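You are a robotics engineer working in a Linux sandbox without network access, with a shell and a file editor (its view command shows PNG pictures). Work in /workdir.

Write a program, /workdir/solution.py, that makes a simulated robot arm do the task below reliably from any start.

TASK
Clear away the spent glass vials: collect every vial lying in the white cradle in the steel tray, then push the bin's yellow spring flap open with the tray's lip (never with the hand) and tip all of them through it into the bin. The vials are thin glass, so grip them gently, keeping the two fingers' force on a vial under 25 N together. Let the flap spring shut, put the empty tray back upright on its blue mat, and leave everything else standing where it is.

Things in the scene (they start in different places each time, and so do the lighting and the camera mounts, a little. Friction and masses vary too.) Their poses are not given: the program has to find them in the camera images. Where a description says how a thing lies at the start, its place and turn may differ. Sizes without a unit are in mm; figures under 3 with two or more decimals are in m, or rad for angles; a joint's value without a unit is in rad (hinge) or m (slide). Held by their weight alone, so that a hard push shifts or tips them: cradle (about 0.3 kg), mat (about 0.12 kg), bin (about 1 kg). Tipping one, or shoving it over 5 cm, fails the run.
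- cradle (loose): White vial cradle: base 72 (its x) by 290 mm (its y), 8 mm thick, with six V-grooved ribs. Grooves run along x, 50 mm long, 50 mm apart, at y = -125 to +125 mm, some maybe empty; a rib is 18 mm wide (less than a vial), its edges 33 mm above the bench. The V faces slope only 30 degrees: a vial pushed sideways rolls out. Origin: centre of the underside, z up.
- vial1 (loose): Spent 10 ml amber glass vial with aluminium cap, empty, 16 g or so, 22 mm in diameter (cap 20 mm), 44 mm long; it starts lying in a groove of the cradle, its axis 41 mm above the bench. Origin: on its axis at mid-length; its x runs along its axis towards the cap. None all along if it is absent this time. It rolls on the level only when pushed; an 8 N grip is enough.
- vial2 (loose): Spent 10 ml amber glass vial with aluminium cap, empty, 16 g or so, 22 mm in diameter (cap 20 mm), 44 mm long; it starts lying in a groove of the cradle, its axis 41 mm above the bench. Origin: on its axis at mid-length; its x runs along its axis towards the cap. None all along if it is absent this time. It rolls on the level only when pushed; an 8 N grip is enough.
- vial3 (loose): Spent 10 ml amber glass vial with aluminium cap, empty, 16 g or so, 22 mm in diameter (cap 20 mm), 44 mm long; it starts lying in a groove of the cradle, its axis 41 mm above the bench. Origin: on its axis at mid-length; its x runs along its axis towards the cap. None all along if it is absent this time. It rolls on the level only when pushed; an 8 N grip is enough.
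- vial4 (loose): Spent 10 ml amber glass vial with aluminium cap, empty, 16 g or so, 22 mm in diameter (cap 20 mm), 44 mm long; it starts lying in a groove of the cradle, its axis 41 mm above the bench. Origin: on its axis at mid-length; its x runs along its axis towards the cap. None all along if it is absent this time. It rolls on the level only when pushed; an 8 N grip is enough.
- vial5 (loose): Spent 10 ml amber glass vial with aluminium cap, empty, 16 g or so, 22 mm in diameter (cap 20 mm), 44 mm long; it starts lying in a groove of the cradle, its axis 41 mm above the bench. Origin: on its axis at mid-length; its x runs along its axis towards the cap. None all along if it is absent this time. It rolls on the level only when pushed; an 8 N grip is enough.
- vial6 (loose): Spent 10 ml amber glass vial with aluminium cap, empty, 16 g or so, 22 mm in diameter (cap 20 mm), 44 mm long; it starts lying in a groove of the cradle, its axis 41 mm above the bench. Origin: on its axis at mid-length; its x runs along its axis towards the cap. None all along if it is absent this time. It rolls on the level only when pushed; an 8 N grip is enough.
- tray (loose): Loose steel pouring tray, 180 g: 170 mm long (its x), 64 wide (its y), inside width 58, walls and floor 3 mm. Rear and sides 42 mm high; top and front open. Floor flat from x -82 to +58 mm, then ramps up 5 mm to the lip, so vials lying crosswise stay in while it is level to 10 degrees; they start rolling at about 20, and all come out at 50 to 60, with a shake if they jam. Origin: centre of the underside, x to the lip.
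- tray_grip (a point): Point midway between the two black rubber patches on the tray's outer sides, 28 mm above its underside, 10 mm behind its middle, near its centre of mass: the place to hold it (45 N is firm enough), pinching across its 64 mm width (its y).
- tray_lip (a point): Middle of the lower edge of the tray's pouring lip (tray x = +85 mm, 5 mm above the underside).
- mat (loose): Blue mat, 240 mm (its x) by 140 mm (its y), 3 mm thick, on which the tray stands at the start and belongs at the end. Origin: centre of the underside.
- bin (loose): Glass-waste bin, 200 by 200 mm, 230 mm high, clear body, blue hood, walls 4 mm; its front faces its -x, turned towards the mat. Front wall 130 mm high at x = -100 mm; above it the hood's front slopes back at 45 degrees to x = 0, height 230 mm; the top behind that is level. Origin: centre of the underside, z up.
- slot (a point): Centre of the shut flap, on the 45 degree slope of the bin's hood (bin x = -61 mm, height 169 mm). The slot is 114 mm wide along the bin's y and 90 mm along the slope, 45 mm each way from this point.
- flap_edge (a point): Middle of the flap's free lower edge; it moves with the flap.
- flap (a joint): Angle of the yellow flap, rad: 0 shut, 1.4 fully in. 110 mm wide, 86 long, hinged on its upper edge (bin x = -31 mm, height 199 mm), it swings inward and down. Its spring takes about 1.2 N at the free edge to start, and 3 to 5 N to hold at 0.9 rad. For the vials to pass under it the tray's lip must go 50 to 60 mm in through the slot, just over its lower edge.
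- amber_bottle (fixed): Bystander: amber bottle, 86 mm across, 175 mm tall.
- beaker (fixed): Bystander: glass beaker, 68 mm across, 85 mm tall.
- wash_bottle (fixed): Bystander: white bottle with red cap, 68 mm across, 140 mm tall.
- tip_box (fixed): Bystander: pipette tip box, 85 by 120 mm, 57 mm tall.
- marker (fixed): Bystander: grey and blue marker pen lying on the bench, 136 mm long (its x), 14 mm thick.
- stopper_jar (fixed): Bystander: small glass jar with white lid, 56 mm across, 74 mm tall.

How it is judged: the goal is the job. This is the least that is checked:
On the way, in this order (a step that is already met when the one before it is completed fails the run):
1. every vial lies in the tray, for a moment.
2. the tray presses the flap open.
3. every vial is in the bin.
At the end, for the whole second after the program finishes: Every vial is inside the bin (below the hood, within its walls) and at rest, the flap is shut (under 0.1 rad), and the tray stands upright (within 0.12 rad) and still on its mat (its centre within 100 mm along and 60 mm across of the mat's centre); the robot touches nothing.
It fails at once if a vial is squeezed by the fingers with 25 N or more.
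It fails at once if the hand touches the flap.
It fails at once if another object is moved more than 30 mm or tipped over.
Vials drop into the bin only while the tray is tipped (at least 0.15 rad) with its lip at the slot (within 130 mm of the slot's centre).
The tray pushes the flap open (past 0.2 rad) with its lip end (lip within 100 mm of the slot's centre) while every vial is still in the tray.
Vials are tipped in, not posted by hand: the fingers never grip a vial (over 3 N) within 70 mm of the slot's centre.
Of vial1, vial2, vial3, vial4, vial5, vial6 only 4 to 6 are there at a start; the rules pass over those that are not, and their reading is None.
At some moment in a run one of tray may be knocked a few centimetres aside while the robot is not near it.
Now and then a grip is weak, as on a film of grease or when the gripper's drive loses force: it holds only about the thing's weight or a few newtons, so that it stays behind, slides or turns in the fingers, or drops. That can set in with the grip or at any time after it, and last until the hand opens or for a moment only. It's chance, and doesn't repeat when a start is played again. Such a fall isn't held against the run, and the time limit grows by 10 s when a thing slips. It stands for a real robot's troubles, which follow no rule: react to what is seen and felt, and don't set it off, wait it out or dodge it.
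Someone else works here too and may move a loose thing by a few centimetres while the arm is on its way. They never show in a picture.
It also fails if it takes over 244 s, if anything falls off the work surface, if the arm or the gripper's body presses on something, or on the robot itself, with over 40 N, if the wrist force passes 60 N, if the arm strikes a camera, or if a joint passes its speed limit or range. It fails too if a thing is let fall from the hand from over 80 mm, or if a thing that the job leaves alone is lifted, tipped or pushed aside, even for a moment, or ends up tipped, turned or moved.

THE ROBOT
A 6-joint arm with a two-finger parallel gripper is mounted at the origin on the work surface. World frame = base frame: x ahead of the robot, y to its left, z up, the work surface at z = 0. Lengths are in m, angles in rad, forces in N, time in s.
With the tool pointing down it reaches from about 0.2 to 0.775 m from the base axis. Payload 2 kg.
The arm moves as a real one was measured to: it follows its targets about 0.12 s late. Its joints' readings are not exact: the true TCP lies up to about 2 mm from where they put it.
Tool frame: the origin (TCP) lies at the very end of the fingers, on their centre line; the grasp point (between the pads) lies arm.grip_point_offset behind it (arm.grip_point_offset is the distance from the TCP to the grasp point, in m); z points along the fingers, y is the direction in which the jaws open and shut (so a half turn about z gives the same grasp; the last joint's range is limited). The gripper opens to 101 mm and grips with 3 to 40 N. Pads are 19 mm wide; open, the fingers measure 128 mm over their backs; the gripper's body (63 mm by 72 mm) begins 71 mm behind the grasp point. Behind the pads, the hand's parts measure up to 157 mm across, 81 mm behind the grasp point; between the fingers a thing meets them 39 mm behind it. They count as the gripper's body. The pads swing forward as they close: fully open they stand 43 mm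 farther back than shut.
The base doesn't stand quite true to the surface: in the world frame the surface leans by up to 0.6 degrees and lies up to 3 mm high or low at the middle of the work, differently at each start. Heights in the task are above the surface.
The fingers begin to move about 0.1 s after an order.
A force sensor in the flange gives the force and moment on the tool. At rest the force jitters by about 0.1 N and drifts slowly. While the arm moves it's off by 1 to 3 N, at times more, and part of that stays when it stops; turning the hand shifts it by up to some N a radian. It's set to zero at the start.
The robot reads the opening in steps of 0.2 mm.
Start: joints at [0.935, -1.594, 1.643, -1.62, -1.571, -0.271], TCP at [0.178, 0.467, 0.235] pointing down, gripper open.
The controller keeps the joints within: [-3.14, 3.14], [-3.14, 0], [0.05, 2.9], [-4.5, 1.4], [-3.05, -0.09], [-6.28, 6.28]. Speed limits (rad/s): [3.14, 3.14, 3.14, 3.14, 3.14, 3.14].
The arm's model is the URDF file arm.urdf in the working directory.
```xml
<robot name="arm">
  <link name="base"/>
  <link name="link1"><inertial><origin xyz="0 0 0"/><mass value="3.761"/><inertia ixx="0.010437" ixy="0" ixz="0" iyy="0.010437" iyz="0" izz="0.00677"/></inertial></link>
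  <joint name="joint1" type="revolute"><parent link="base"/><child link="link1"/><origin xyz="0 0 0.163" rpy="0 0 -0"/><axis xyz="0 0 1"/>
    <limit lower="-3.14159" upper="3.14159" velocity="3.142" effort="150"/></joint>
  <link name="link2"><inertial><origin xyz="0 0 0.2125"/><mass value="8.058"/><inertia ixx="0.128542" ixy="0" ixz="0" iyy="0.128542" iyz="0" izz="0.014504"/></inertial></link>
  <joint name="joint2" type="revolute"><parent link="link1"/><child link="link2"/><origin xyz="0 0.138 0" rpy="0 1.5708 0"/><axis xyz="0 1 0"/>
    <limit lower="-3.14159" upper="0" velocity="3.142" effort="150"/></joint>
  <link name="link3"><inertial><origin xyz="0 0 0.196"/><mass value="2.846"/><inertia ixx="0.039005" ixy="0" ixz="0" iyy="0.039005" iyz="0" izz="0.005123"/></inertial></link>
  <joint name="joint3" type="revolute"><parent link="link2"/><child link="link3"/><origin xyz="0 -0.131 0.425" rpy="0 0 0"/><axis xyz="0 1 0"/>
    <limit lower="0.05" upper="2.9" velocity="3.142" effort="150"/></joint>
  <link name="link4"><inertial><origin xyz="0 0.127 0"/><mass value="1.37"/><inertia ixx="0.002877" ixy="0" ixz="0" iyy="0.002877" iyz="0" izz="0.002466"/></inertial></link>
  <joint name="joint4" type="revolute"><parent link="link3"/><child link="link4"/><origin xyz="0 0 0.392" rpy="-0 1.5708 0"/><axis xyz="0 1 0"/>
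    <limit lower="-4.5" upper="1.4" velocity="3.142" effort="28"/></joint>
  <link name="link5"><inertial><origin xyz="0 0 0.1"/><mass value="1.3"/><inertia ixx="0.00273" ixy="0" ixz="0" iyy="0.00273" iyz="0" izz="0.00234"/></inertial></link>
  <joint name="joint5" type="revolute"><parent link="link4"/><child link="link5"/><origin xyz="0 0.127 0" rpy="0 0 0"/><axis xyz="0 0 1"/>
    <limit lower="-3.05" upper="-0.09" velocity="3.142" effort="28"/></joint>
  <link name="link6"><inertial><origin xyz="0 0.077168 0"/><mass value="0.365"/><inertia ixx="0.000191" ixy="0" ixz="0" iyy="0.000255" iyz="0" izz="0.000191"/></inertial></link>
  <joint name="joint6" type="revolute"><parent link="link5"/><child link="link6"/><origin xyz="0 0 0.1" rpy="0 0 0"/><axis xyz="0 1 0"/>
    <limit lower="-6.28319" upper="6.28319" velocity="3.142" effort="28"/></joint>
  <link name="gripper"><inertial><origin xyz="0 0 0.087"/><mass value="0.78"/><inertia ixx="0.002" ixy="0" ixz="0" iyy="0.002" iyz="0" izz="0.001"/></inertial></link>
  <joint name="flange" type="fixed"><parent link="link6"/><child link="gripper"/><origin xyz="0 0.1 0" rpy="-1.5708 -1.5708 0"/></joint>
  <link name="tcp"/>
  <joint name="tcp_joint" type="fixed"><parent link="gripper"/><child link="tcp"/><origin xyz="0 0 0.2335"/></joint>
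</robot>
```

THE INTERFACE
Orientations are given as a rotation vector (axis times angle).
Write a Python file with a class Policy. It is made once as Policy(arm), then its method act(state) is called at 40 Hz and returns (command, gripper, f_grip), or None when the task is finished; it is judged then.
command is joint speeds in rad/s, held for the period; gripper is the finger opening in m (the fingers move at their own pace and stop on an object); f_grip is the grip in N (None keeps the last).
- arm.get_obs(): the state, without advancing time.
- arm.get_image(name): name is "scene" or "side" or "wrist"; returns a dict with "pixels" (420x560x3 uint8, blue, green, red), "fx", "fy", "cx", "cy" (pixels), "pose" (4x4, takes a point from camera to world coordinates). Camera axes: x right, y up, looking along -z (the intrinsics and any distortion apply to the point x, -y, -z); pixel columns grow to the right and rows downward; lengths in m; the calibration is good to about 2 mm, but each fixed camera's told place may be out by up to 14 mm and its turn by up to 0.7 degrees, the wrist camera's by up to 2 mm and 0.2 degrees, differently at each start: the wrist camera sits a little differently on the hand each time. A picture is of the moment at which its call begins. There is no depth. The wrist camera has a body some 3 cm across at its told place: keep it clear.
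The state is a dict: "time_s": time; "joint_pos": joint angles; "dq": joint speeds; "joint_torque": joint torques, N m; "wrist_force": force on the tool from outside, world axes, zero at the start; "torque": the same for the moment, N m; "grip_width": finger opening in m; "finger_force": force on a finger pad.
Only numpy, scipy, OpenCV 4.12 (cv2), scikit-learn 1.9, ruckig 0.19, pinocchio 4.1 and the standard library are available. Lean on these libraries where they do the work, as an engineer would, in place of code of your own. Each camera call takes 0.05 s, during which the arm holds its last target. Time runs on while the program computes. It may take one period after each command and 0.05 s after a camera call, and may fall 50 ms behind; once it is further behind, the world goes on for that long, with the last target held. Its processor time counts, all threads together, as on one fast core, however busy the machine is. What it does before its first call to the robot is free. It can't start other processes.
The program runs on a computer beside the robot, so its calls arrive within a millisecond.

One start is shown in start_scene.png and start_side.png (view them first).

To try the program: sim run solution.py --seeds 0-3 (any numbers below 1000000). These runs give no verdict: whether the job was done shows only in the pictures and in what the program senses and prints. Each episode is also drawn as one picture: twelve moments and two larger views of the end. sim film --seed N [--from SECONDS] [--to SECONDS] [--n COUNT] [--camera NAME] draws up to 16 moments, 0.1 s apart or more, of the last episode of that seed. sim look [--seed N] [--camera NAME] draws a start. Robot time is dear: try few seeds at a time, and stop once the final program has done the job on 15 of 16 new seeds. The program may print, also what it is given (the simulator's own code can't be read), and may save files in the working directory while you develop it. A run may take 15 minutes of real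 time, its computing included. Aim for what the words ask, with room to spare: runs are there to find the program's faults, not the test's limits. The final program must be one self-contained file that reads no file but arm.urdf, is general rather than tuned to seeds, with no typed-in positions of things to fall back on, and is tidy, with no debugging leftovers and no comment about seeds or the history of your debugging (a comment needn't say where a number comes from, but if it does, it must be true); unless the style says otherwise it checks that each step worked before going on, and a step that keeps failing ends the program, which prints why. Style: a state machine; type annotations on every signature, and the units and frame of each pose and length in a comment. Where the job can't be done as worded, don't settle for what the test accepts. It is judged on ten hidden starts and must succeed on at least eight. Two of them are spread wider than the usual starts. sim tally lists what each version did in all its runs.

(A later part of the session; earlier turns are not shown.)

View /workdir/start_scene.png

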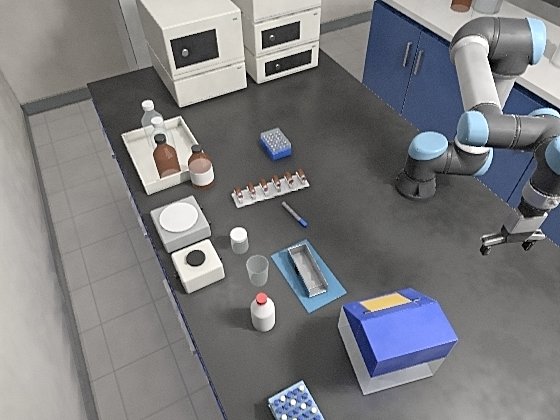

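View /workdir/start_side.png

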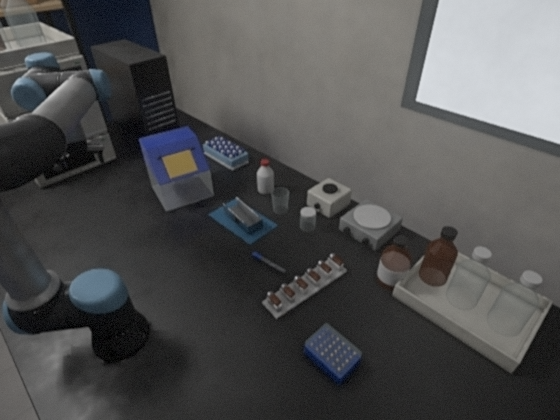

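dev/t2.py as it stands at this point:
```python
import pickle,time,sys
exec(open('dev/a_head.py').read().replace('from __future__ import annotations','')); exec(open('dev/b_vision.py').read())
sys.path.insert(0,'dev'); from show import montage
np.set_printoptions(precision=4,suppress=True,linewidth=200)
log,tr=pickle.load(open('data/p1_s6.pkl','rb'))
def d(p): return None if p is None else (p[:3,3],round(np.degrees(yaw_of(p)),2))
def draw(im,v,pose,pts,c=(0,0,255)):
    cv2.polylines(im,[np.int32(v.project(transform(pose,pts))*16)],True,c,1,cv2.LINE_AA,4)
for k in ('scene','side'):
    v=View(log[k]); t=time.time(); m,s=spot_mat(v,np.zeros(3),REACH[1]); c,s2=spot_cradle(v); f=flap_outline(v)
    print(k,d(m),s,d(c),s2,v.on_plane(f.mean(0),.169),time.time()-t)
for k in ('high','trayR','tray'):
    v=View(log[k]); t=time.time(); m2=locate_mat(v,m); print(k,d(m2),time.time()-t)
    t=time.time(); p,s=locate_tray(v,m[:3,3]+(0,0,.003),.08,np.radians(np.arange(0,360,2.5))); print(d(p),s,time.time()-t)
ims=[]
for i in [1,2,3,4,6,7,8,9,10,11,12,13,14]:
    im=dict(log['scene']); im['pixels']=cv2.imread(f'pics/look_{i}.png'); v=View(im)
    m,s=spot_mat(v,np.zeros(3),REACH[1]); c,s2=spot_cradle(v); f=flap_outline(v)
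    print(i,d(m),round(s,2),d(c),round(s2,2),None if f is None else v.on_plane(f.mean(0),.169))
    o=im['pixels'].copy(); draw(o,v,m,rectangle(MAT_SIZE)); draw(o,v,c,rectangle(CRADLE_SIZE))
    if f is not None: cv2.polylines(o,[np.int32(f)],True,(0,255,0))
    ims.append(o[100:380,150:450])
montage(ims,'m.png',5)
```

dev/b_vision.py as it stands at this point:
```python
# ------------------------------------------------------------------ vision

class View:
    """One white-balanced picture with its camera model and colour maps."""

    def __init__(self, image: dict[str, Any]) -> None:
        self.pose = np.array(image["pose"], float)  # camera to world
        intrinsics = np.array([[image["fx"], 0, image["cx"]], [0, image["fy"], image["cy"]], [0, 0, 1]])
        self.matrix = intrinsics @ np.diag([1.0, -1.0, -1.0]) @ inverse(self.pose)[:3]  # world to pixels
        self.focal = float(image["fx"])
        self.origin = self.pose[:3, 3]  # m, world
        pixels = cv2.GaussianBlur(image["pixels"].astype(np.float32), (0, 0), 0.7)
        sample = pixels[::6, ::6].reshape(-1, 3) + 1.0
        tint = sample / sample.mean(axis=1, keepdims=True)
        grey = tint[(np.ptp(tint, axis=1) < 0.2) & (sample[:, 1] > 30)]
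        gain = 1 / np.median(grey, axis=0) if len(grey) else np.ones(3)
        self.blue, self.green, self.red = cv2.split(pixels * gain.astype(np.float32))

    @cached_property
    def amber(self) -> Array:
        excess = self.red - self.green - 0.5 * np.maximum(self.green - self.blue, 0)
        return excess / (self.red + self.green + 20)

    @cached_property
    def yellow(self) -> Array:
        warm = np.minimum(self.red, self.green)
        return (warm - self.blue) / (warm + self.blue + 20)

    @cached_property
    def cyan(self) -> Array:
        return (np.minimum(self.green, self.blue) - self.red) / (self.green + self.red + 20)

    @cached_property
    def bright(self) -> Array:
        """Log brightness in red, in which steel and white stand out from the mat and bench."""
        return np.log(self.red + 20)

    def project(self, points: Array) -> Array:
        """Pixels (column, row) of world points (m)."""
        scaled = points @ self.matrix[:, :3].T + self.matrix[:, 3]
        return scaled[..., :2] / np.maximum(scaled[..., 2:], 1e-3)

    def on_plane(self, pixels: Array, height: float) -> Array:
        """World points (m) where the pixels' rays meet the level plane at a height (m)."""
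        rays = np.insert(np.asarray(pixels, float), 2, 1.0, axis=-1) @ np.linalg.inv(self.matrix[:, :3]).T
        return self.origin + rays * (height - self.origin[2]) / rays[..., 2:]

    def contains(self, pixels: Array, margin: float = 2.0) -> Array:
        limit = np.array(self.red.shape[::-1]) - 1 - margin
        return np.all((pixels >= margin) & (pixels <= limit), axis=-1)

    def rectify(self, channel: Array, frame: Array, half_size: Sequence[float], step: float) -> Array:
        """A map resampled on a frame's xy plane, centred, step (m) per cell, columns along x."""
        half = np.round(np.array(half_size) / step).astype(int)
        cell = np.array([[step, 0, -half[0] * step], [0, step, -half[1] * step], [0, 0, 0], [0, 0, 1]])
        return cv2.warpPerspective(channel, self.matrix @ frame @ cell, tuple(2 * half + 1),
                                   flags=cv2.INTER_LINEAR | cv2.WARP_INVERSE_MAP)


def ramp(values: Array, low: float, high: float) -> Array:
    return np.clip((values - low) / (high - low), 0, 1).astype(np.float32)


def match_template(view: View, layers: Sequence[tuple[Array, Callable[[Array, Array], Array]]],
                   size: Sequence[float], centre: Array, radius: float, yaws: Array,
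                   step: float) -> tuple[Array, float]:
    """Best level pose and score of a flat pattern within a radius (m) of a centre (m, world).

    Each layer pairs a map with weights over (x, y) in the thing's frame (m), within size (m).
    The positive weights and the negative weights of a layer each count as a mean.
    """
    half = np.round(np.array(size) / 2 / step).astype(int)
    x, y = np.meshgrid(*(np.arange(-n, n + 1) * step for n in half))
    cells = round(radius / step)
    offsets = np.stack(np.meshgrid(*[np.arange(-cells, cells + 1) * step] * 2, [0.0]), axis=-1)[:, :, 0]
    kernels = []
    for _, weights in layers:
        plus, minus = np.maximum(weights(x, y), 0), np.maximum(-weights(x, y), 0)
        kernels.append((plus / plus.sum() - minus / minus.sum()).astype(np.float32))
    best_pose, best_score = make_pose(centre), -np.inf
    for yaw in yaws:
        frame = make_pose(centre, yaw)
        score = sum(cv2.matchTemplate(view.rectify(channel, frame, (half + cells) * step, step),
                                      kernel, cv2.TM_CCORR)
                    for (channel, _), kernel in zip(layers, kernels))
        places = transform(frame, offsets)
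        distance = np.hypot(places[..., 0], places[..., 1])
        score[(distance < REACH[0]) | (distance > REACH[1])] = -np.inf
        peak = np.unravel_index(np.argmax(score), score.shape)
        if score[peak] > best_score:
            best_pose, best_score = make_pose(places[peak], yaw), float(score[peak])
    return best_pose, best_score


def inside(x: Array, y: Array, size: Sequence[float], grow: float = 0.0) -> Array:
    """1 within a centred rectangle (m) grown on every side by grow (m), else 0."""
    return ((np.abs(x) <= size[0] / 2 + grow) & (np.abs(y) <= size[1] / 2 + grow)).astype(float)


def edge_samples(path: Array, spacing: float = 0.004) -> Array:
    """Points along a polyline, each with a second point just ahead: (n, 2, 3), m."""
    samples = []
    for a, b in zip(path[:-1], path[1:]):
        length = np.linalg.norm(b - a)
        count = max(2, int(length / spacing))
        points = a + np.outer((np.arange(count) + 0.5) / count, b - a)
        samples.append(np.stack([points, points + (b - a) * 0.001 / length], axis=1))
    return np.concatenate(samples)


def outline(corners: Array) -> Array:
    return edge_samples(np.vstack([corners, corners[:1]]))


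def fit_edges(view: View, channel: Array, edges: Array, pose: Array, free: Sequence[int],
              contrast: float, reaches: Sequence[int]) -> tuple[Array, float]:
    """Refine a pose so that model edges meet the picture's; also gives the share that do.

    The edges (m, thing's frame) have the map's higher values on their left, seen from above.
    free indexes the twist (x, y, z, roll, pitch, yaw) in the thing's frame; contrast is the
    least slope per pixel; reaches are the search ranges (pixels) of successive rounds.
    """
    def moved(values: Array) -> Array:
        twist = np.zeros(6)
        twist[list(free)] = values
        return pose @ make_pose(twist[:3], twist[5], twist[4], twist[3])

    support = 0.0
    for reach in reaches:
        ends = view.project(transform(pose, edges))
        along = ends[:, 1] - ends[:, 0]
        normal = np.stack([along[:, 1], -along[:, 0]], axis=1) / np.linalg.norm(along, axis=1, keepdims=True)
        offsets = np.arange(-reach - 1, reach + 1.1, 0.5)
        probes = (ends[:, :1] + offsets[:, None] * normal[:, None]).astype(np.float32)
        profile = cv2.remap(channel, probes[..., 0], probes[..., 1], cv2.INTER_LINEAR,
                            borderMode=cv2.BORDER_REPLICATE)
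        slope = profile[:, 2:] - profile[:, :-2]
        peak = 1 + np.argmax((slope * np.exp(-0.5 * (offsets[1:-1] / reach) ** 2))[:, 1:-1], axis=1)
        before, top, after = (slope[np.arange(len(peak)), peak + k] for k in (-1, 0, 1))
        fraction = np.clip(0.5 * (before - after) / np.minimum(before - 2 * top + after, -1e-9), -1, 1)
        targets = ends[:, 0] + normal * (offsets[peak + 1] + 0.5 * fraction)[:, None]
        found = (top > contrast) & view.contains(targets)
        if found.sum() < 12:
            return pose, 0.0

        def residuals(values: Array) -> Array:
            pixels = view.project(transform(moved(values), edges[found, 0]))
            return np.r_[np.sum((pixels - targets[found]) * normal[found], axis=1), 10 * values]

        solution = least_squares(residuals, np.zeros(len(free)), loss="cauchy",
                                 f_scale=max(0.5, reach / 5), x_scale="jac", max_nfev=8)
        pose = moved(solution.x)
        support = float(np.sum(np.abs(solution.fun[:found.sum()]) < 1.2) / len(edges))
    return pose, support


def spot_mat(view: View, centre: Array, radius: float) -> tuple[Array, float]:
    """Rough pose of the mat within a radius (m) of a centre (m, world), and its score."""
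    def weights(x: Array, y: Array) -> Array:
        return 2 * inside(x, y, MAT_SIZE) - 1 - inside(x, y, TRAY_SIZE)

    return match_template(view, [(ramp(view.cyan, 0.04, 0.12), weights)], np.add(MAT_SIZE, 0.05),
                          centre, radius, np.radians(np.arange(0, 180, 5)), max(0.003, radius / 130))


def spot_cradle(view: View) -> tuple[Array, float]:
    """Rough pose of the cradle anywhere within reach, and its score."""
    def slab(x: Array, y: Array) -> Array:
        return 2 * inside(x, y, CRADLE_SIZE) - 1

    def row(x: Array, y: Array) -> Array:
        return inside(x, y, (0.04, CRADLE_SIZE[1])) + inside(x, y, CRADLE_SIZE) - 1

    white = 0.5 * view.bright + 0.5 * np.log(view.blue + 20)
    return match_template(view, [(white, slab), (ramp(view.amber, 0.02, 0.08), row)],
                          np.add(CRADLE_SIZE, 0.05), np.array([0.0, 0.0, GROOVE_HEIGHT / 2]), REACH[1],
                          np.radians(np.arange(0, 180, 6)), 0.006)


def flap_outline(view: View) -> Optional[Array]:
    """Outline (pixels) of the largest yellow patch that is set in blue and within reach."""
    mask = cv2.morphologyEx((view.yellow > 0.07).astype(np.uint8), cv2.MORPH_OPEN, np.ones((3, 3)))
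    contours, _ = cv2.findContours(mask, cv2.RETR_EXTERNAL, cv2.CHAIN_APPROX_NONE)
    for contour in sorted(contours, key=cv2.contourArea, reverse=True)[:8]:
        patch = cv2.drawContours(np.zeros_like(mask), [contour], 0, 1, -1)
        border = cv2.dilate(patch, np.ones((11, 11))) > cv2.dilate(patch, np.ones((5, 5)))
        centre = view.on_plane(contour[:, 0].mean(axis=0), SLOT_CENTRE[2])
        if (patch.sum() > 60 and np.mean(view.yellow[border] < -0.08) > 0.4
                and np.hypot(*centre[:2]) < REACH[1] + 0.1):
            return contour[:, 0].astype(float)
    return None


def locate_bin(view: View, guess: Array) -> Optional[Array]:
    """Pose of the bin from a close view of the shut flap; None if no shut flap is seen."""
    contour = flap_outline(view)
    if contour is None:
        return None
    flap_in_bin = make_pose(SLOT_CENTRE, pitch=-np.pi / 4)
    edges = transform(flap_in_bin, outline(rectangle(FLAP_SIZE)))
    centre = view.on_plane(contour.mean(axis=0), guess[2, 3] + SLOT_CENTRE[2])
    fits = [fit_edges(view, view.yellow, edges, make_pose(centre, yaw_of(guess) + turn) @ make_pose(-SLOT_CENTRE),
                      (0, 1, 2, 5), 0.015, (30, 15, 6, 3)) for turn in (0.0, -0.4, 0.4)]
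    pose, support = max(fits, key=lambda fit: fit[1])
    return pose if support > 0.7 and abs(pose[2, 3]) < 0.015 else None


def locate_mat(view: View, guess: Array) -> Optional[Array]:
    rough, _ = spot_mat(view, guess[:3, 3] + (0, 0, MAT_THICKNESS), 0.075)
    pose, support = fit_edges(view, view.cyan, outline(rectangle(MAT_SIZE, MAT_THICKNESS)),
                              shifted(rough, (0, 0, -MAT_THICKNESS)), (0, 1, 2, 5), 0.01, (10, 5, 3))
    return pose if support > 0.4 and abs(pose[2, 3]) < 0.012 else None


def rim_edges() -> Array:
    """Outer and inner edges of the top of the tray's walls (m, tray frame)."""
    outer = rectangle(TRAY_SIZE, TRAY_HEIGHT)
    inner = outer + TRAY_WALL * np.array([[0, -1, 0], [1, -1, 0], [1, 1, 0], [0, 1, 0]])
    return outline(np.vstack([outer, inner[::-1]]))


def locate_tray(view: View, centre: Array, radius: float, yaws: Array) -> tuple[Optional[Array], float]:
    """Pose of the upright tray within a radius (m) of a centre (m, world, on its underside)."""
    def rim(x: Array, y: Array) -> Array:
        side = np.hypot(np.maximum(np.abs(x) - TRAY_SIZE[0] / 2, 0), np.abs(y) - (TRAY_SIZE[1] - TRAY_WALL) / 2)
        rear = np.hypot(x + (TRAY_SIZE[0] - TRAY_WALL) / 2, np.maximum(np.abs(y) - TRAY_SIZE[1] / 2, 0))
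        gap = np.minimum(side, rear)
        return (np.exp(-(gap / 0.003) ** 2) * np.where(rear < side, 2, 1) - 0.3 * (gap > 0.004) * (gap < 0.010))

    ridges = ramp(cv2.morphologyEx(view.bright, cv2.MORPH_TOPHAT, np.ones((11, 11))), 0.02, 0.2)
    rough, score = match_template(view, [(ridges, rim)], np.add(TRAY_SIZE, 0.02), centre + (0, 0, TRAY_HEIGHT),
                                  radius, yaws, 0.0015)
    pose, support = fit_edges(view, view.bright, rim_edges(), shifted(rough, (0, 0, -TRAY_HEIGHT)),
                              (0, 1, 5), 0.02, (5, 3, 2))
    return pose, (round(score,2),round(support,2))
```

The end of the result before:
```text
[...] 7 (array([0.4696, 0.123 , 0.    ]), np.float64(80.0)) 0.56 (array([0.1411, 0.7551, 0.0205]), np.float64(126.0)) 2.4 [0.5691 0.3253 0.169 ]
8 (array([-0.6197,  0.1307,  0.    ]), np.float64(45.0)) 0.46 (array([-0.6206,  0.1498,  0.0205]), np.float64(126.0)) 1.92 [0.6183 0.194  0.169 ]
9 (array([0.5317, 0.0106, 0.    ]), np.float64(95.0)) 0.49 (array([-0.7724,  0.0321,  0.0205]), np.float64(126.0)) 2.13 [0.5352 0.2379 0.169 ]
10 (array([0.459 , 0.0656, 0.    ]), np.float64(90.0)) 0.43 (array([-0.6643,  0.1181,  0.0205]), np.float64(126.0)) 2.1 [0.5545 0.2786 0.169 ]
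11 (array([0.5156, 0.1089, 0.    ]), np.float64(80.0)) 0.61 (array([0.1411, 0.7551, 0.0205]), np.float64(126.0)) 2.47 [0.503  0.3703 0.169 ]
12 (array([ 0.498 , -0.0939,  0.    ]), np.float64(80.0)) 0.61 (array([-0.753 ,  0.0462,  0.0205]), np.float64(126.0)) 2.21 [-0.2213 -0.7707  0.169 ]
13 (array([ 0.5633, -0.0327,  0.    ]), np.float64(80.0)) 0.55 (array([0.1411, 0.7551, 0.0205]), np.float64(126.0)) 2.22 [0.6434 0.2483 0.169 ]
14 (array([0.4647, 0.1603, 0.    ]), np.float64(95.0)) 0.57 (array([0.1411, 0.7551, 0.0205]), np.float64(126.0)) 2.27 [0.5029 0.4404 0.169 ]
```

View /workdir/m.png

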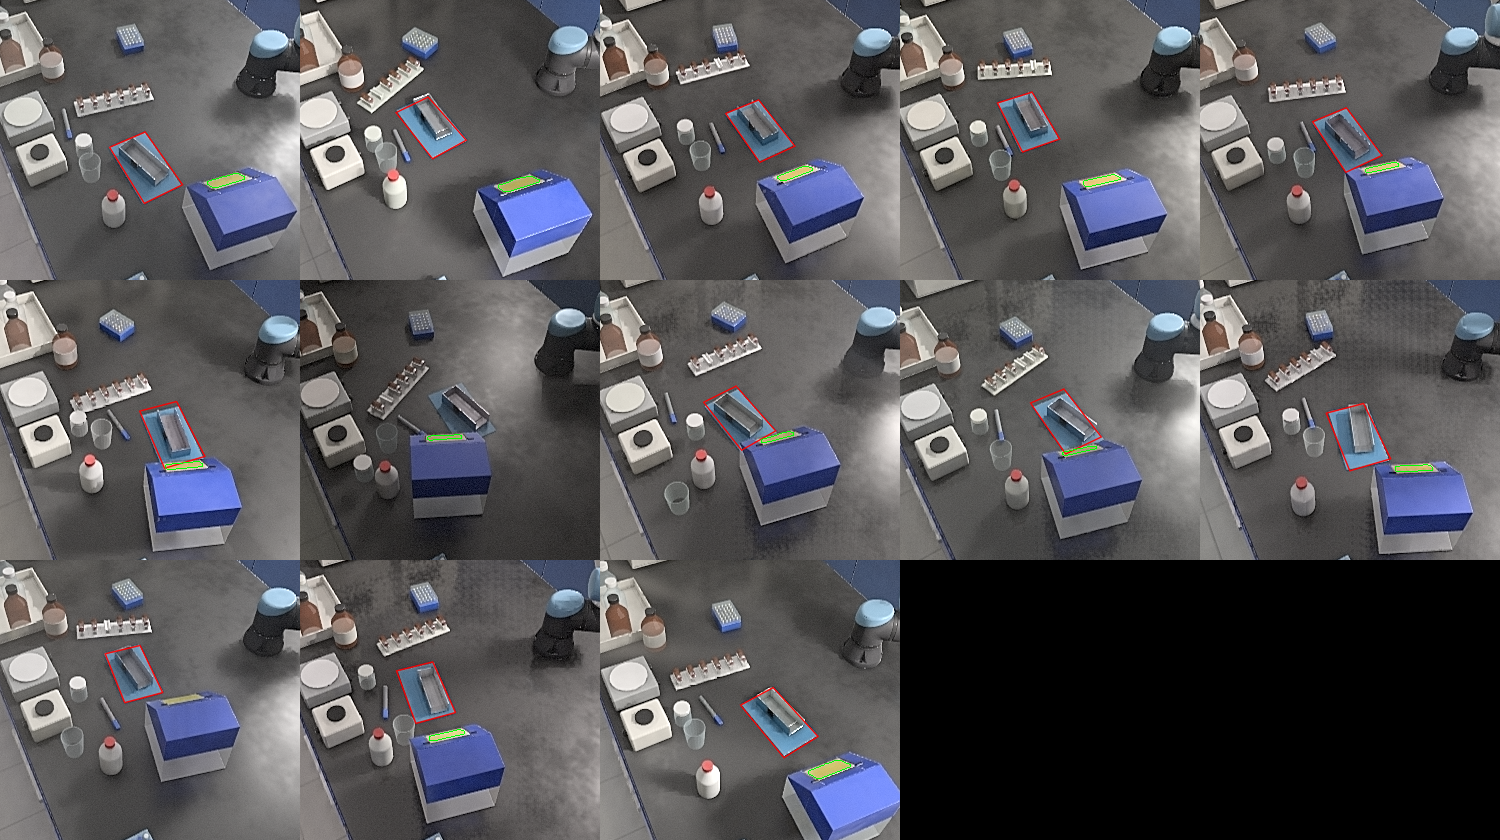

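```bash
cd /workdir; python3 - <<'E'
s=open('dev/b_vision.py').read()
s=s.replace("flags=cv2.INTER_LINEAR | cv2.WARP_INVERSE_MAP)","flags=cv2.INTER_LINEAR | cv2.WARP_INVERSE_MAP,\n                                   borderMode=cv2.BORDER_REPLICATE)")
s=s.replace('''def match_template(view: View, layers: Sequence[tuple[Array, Callable[[Array, Array], Array]]],''','''def match_template(layers: Sequence[tuple[View, Array, Callable[[Array, Array], Array]]],''')
s=s.replace("Each layer pairs a map with weights","Each layer is a view, a map of it, and weights")
s=s.replace("for _, weights in layers:","for _, _, weights in layers:").replace("for (channel, _), kernel in zip","for (view, channel, _), kernel in zip")
s=s.replace('''        distance = np.hypot(places[..., 0], places[..., 1])
        score[(distance < REACH[0]) | (distance > REACH[1])] = -np.inf
''','''        score[~reachable(places)] = -np.inf
''')
s=s.replace('''def match_template(''','''def reachable(points: Array, slack: float = 0.0) -> Array:
    """Whether world points (m) lie ahead of the robot and within its reach plus a slack (m)."""
    distance = np.hypot(points[..., 0], points[..., 1])
    return (points[..., 0] > 0.1) & (distance > REACH[0]) & (distance < REACH[1] + slack)


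def match_template(''')
a=s.index('def spot_mat'); b=s.index('def flap_outline')
s=s[:a]+'''def spot_mat(views: Sequence[View], centre: Array, radius: float) -> tuple[Array, float]:
    """Rough pose of the mat within a radius (m) of a centre (m, world), and its score."""
    def weights(x: Array, y: Array) -> Array:
        return 2 * inside(x, y, MAT_SIZE) - 1 - inside(x, y, TRAY_SIZE)

    return match_template([(view, ramp(view.cyan, 0.03, 0.12), weights) for view in views],
                          np.add(MAT_SIZE, 0.05), centre, radius, np.radians(np.arange(0, 180, 6)),
                          max(0.003, radius / 130))


def spot_cradle(views: Sequence[View]) -> tuple[Array, float]:
    """Rough pose of the loaded cradle anywhere within reach, and its score."""
    def slab(x: Array, y: Array) -> Array:
        return 2 * inside(x, y, CRADLE_SIZE) - 1

    def row(x: Array, y: Array) -> Array:
        return inside(x, y, (0.04, CRADLE_SIZE[1])) + inside(x, y, CRADLE_SIZE) - 1

    layers = [layer for view in views
              for layer in ((view, view.bright, slab), (view, ramp(view.amber, 0.02, 0.08), row))]
    return match_template(layers, np.add(CRADLE_SIZE, 0.05), np.array([0.0, 0.0, GROOVE_HEIGHT / 2]),
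                          REACH[1], np.radians(np.arange(0, 180, 6)), 0.006)


'''+s[b:]
s=s.replace('''        if (patch.sum() > 60 and np.mean(view.yellow[border] < -0.08) > 0.4
                and np.hypot(*centre[:2]) < REACH[1] + 0.1):''','''        if patch.sum() > 60 and np.mean(view.yellow[border] < -0.08) > 0.4 and reachable(centre, 0.1):''')
s=s.replace("spot_mat(view, guess","spot_mat([view], guess").replace("match_template(view, [(ridges, rim)]","match_template([(view, ridges, rim)]")
open('dev/b_vision.py','w').write(s)
t=open('dev/t2.py').read().replace('spot_mat(v,','spot_mat([v],').replace('spot_cradle(v)','spot_cradle([v])')
t=t.replace("for k in ('high'","vs=[View(log[k]) for k in ('scene','side')]; m,s=spot_mat(vs,np.zeros(3),REACH[1]); c,s2=spot_cradle(vs); print(d(m),s,d(c),s2)\nfor k in ('high'")
open('dev/t2.py','w').write(t)
E
python3 dev/t2.py
```

View /workdir/m.png

```text
scene (array([0.6115, 0.2302, 0.    ]), np.float64(156.0)) 0.2798018753528595 (array([0.6813, 0.3206, 0.0205]), np.float64(66.0)) 0.4872671663761139 [0.6183 0.194  0.169 ] 0.9326438903808594
side (array([0.4612, 0.0534, 0.    ]), np.float64(84.0)) 0.4824363887310028 (array([ 0.6213, -0.1401,  0.0205]), np.float64(120.0)) 0.9376874566078186 [0.6241 0.2176 0.169 ] 0.9047212600708008
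(array([0.459 , 0.0477, 0.    ]), np.float64(90.0)) 0.6804815530776978 (array([ 0.5901, -0.1581,  0.0205]), np.float64(120.0)) 1.2270967960357666
high None 0.3376452922821045
(array([0.4305, 0.036 , 0.003 ]), np.float64(100.5)) (0.63, 0.77) 0.5893473625183105
trayR None 0.31525492668151855
(array([0.4302, 0.0794, 0.003 ]), np.float64(99.71)) (0.55, 0.69) 0.5976741313934326
tray (array([0.4482, 0.0358, 0.0075]), np.float64(87.38)) 0.31028246879577637
(array([0.4304, 0.0768, 0.003 ]), np.float64(100.47)) (0.41, 0.52) 0.5105767250061035
1 (array([0.5723, 0.1252, 0.    ]), np.float64(90.0)) 0.62 (array([ 0.5417, -0.1642,  0.0205]), np.float64(78.0)) 0.4 [0.4589 0.3661 0.169 ]
2 (array([ 0.5383, -0.0453,  0.    ]), np.float64(96.0)) 0.55 (array([0.7387, 0.0249, 0.0205]), np.float64(174.0)) 0.63 [0.4819 0.3652 0.169 ]
3 (array([0.4531, 0.0179, 0.    ]), np.float64(90.0)) 0.66 (array([ 0.4677, -0.3146,  0.0205]), np.float64(84.0)) 0.48 [0.5215 0.307  0.169 ]
4 (array([ 0.5324, -0.0679,  0.    ]), np.float64(84.0)) 0.62 (array([ 0.4646, -0.2988,  0.0205]), np.float64(66.0)) 0.45 [0.5178 0.3346 0.169 ]
6 (array([0.5127, 0.0298, 0.    ]), np.float64(90.0)) 0.63 (array([ 0.5405, -0.2198,  0.0205]), np.float64(72.0)) 0.42 [0.5421 0.2736 0.169 ]
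7 (array([0.4687, 0.1246, 0.    ]), np.float64(84.0)) 0.55 (array([ 0.6126, -0.4238,  0.0205]), np.float64(156.0)) 0.52 [0.5691 0.3253 0.169 ]
8 (array([0.6115, 0.2302, 0.    ]), np.float64(156.0)) 0.28 (array([0.6813, 0.3206, 0.0205]), np.float64(66.0)) 0.49 [0.6183 0.194  0.169 ]
9 (array([0.532, 0.014, 0.   ]), np.float64(96.0)) 0.5 (array([0.711 , 0.0718, 0.0205]), np.float64(162.0)) 0.51 [0.5352 0.2379 0.169 ]
10 (array([0.459 , 0.0656, 0.    ]), np.float64(90.0)) 0.44 (array([ 0.5031, -0.2087,  0.0205]), np.float64(108.0)) 0.42 [0.5545 0.2786 0.169 ]
11 (array([0.517 , 0.1095, 0.    ]), np.float64(78.0)) 0.61 (array([ 0.5397, -0.2595,  0.0205]), np.float64(102.0)) 0.49 [0.503  0.3703 0.169 ]
12 (array([ 0.4981, -0.0937,  0.    ]), np.float64(78.0)) 0.6 (array([ 0.4652, -0.3122,  0.0205]), np.float64(66.0)) 0.42 [0.4885 0.1882 0.169 ]
13 (array([ 0.5667, -0.029 ,  0.    ]), np.float64(78.0)) 0.54 (array([0.6345, 0.3995, 0.0205]), np.float64(72.0)) 0.48 [0.6434 0.2483 0.169 ]
14 (array([0.469 , 0.1572, 0.    ]), np.float64(96.0)) 0.57 (array([ 0.6757, -0.3706,  0.0205]), np.float64(168.0)) 0.47 [0.5029 0.4404 0.169 ]
```

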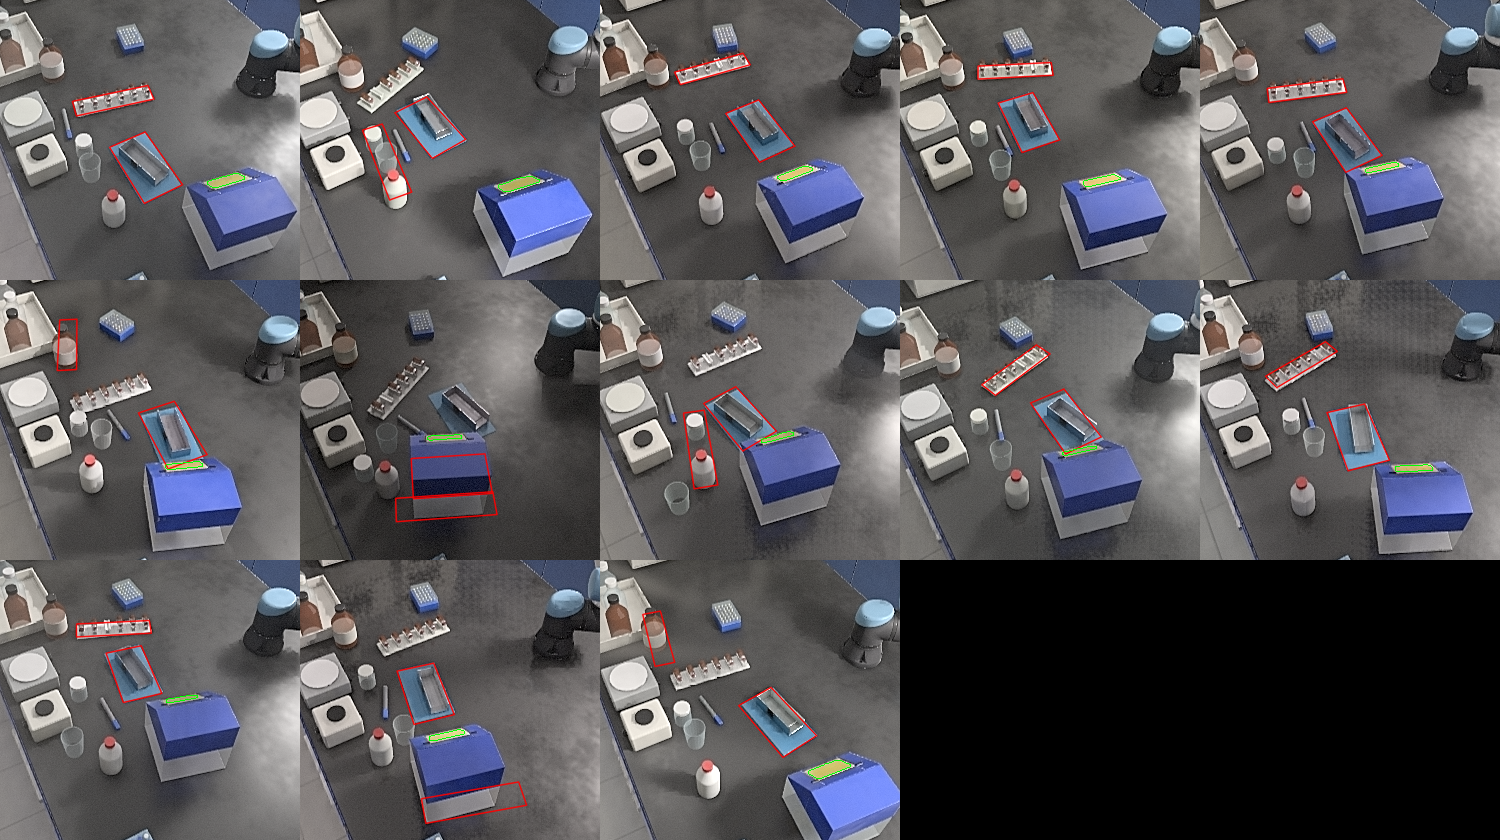

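```bash
cd /workdir; python3 - <<'E'
s=open('dev/b_vision.py').read()
s=s.replace("return (np.minimum(self.green, self.blue) - self.red) / (self.green + self.red + 20)","excess = self.green - self.red - 0.5 * np.abs(self.blue - self.green)\n        return excess / (self.green + self.red + 20)")
open('dev/b_vision.py','w').write(s)
E
cat > dev/t3.py <<'E'
exec(open('dev/t2.py').read().split("for k in ('scene'")[0])
ims=[]
for k in ('high','trayR','tray'):
    v=View(log[k]); r,s=spot_mat([v],np.array([.45,.04,.003]),.075)
    p,sup=fit_edges(v,v.cyan,outline(rectangle(MAT_SIZE,MAT_THICKNESS)),shifted(r,(0,0,-.003)),(0,1,2,5),.005,(10,5,3,3))
    print(k,d(r),s,d(p),sup)
    o=log[k]['pixels'].copy(); draw(o,v,p,rectangle(MAT_SIZE,.003))
    t,s=locate_tray(v,p[:3,3]+(0,0,.003),.08,np.radians(np.arange(60,120,2.5))); print(d(t),s); draw(o,v,t,rim_edges()[:,0],(0,255,0))
    ims+= [o,cv2.cvtColor(np.clip(v.cyan*800+80,0,255).astype(np.uint8),cv2.COLOR_GRAY2BGR)]
montage(ims,'m.png',2,1.6)
E
python3 dev/t3.py
```

View /workdir/m.png

```text
high (array([0.444, 0.034, 0.003]), np.float64(90.0)) 0.2598975598812103 (array([0.4484, 0.0367, 0.0144]), np.float64(87.35)) 0.8631578947368421
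(array([0.4343, 0.0396, 0.0174]), np.float64(100.97)) (0.6, 0.77)
trayR (array([ 0.441, -0.035,  0.003]), np.float64(90.0)) 0.28987157344818115 (array([ 0.4416, -0.391 ,  0.0045]), np.float64(89.23)) 0.0
(array([ 0.4664, -0.3074,  0.0075]), np.float64(100.0)) (0.04, 0.0)
tray (array([0.447, 0.034, 0.003]), np.float64(90.0)) 0.15887078642845154 (array([0.4481, 0.0358, 0.0073]), np.float64(87.41)) 0.4789473684210526
(array([0.4348, 0.0786, 0.0103]), np.float64(99.82)) (0.4, 0.67)
```

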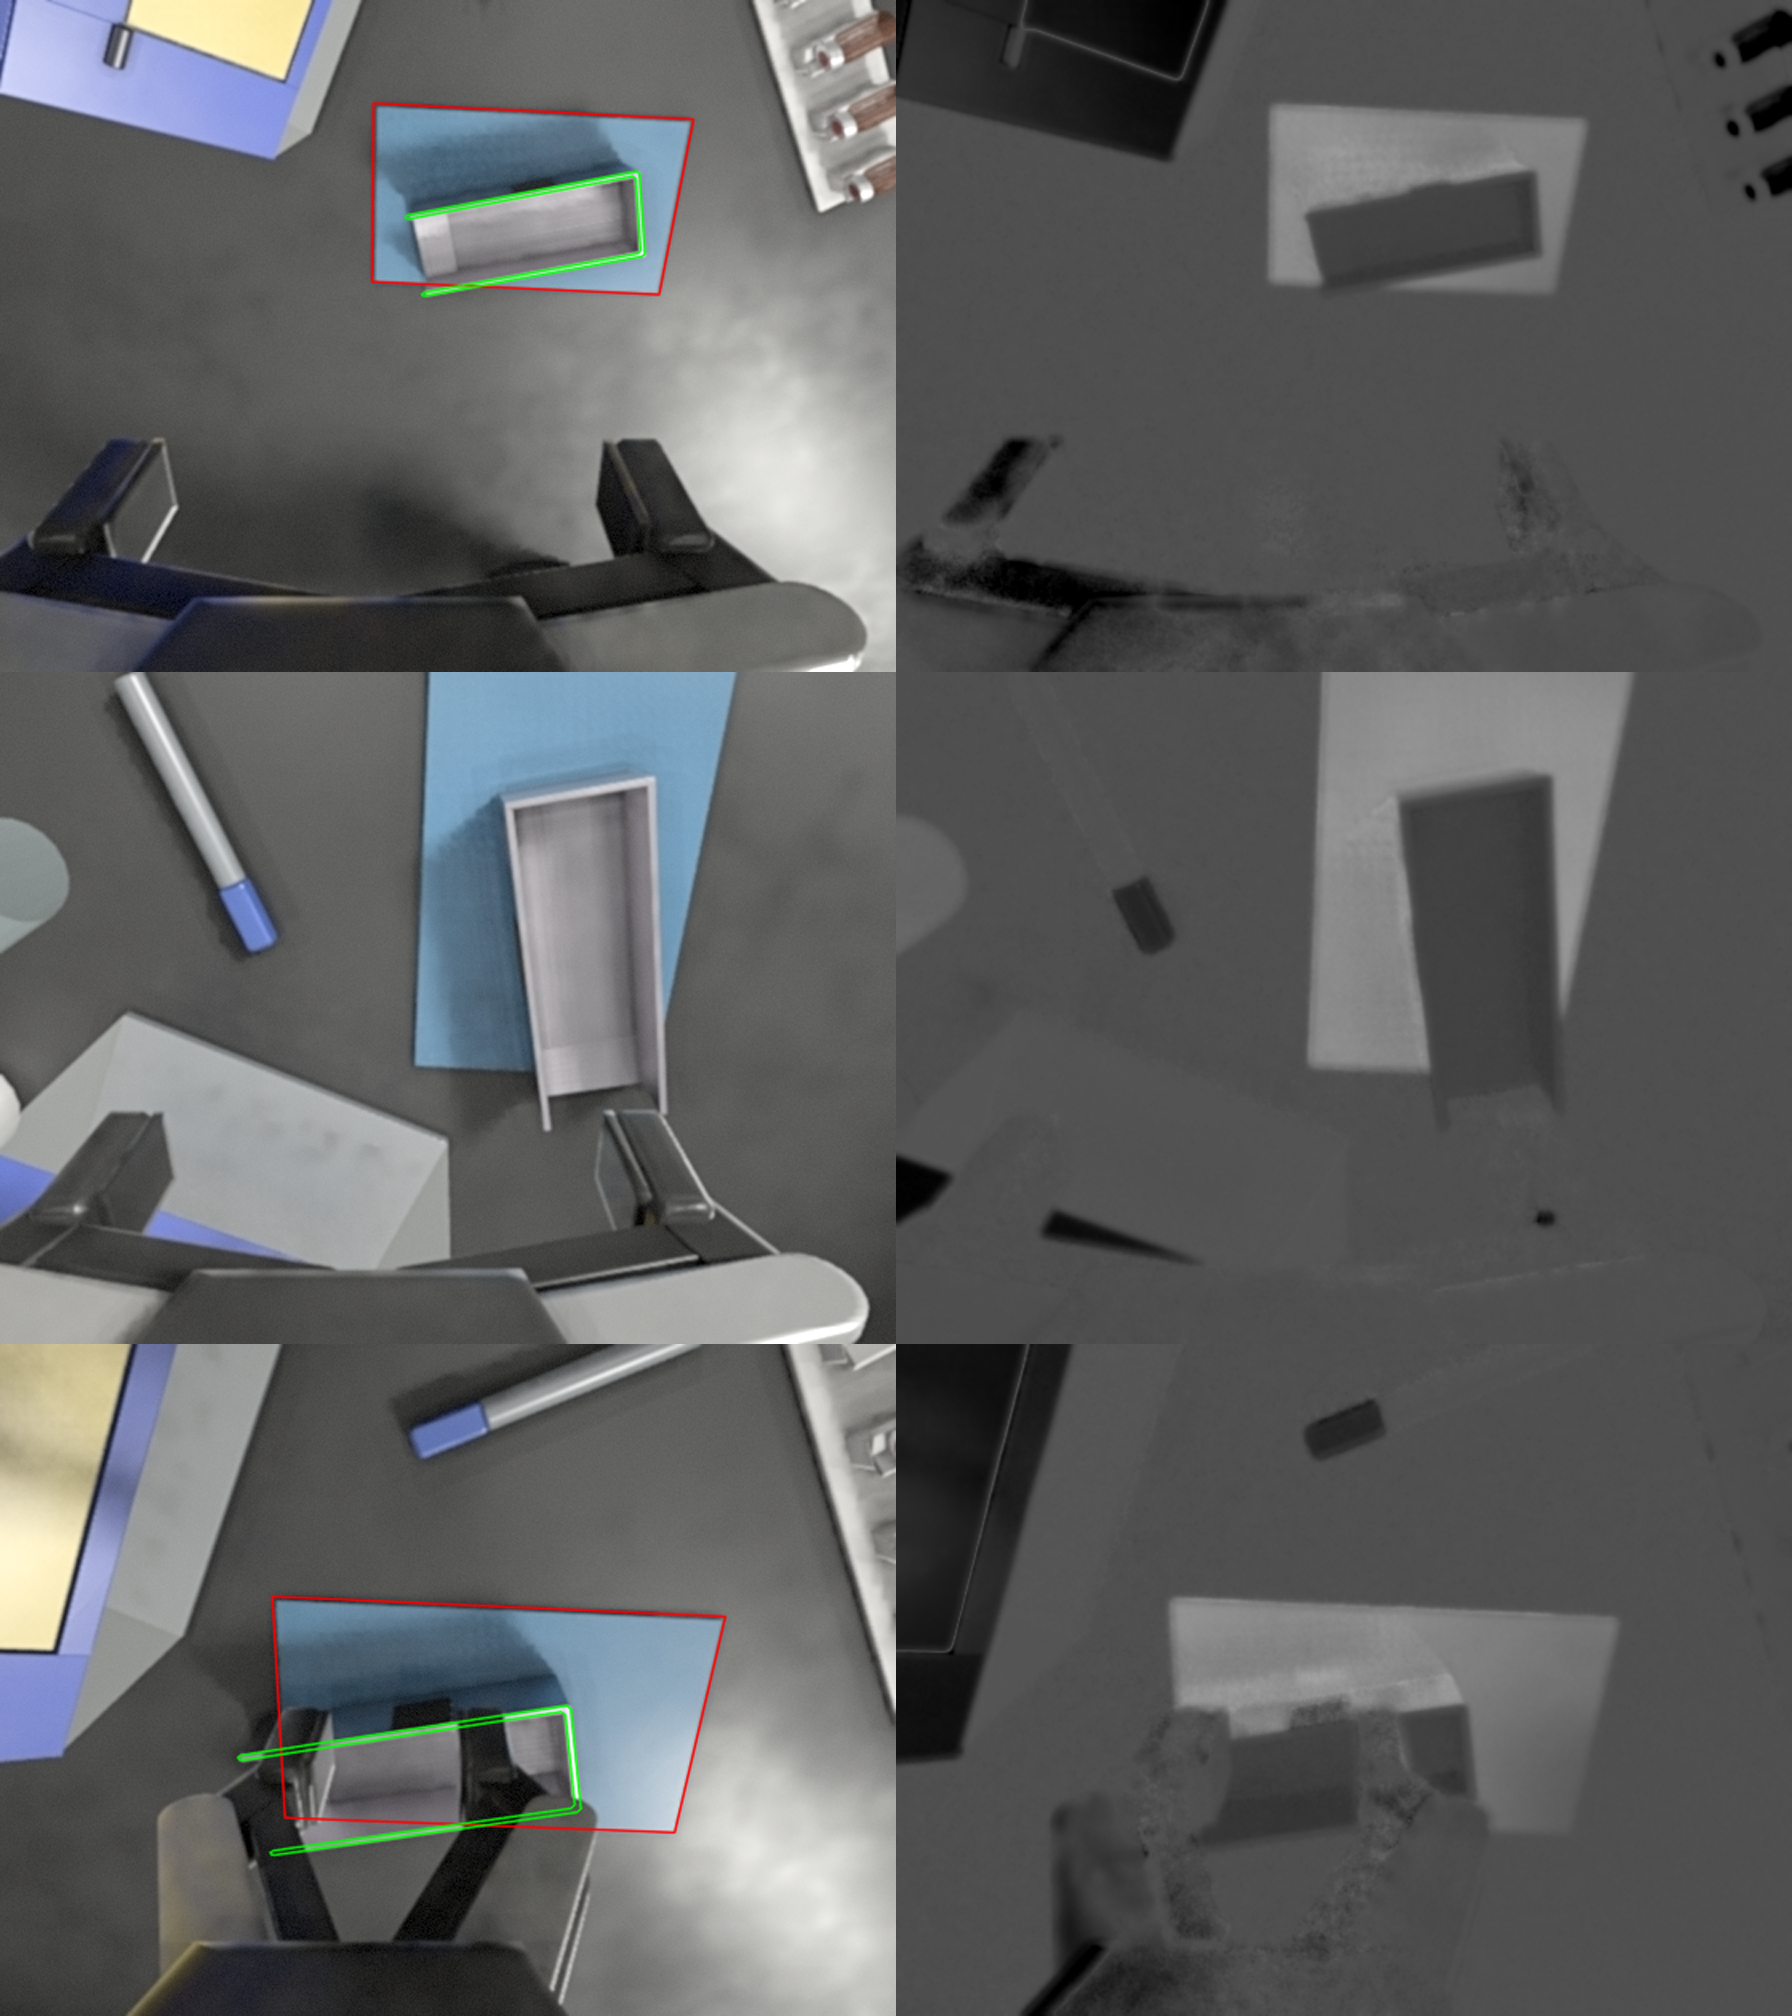

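```bash
cd /workdir; cat > dev/t4.py <<'E'
exec(open('dev/t2.py').read().split("for k in ('scene'")[0])
m=make_pose((.448,.036,.003),np.radians(87.4))
for k in ('high','trayR','tray'):
    v=View(log[k]); lum=.3*v.red+.59*v.green+.11*v.blue
    for n,ch,c in (('lin',v.blue-v.red,3),('lum',lum,3),('blue',v.blue,3)):
        p,sup=fit_edges(v,ch,outline(rectangle(MAT_SIZE,MAT_THICKNESS)),m,(0,1,2,5),c,(6,5,3,3)); print(k,n,d(p),round(sup,2))
    t0=make_pose((.432,.038 if k=='high' else .079,.005),np.radians(100.3))
    p,sup=fit_edges(v,v.red,rim_edges(),t0,(0,1,2,5),2,(5,3,2,2)); print('  tray',d(p),sup)
c=make_pose((.6,-.158,0),np.radians(120))
for k in ('cradle','cradle2'):
    v=View(log[k]); p,sup=fit_edges(v,v.green,outline(rectangle(CRADLE_SIZE,.008)),c,(0,1,2,5),8,(40,20,10,5,3,3)); print(k,d(p),sup)
    # straightness of long edge
    pts=transform(p,edge_samples(rectangle(CRADLE_SIZE,.008)[[1,2]])[:,0]); 
    for a,b in ((1,2),(3,0)):
        e=v.project(transform(p,edge_samples(rectangle(CRADLE_SIZE,.008)[[a,b]],.012)))
        al=e[:,1]-e[:,0]; n=np.stack([al[:,1],-al[:,0]],1)/np.linalg.norm(al,axis=1,keepdims=True); o=np.arange(-4,4.01,.1)
        pr=(e[:,:1]+o[:,None]*n[:,None]).astype(np.float32); f=cv2.remap(v.green,pr[...,0],pr[...,1],cv2.INTER_CUBIC)
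        print(np.round(o[5:-5][np.argmax(f[:,10:]-f[:,:-10],1)],1))
E
python3 dev/t4.py
```

```text
high lin (array([0.4461, 0.0354, 0.0062]), np.float64(87.45)) 0.93
high lum (array([0.4454, 0.0351, 0.0039]), np.float64(87.43)) 0.93
high blue (array([0.4454, 0.0351, 0.0041]), np.float64(87.43)) 0.94
  tray (array([0.4322, 0.0372, 0.0091]), np.float64(100.79)) 0.97
trayR lin (array([0.4439, 0.0351, 0.0056]), np.float64(87.44)) 0.58
trayR lum (array([0.4436, 0.0359, 0.0042]), np.float64(87.47)) 0.61
trayR blue (array([0.4436, 0.0359, 0.0043]), np.float64(87.46)) 0.61
  tray (array([0.4316, 0.0788, 0.0088]), np.float64(99.73)) 0.995
tray lin (array([0.4458, 0.0352, 0.0046]), np.float64(87.43)) 0.65
tray lum (array([0.445 , 0.0352, 0.0036]), np.float64(87.43)) 0.68
tray blue (array([0.4451, 0.0352, 0.0037]), np.float64(87.43)) 0.68
  tray (array([0.4337, 0.0783, 0.009 ]), np.float64(99.95)) 0.67
cradle (array([ 0.6066, -0.1518,  0.0054]), np.float64(118.5)) 0.6444444444444445
[ 0.1  0.2  0.   0.1 -0.2 -0.2  0.1 -0.3 -0.4  0.   0.1  0.2  0.3 -0.3  0.3  0.3 -0.1  0.1  0.2 -0.3  0.  -0.1 -2.2  1.7]
[-3.5 -3.5 -3.5 -3.5 -3.5 -3.5 -3.5 -3.5 -3.5  1.5 -0.2 -0.3  0.5 -0.1 -0.1  0.  -0.1  0.1 -0.1 -0.1 -0.5 -0.4 -0.2 -0.4]
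cradle2 (array([ 0.6058, -0.152 ,  0.0041]), np.float64(118.54)) 0.55
[-0.2 -0.5  0.1  0.3 -0.3 -0.2  0.1  0.7  0.5  0.   0.  -0.1  0.6  0.6 -0.3 -0.1 -0.1 -0.2 -0.2 -3.5 -3.5 -3.5 -3.5 -3.5]
[-3.5 -3.5 -3.5 -3.5 -3.5 -3.5 -3.5 -3.5 -3.5 -3.5 -0.8  0.2 -0.1 -0.2  0.   0.1 -0.5  0.1 -0.2 -0.3 -0.1 -0.1  0.2 -0.1]
```

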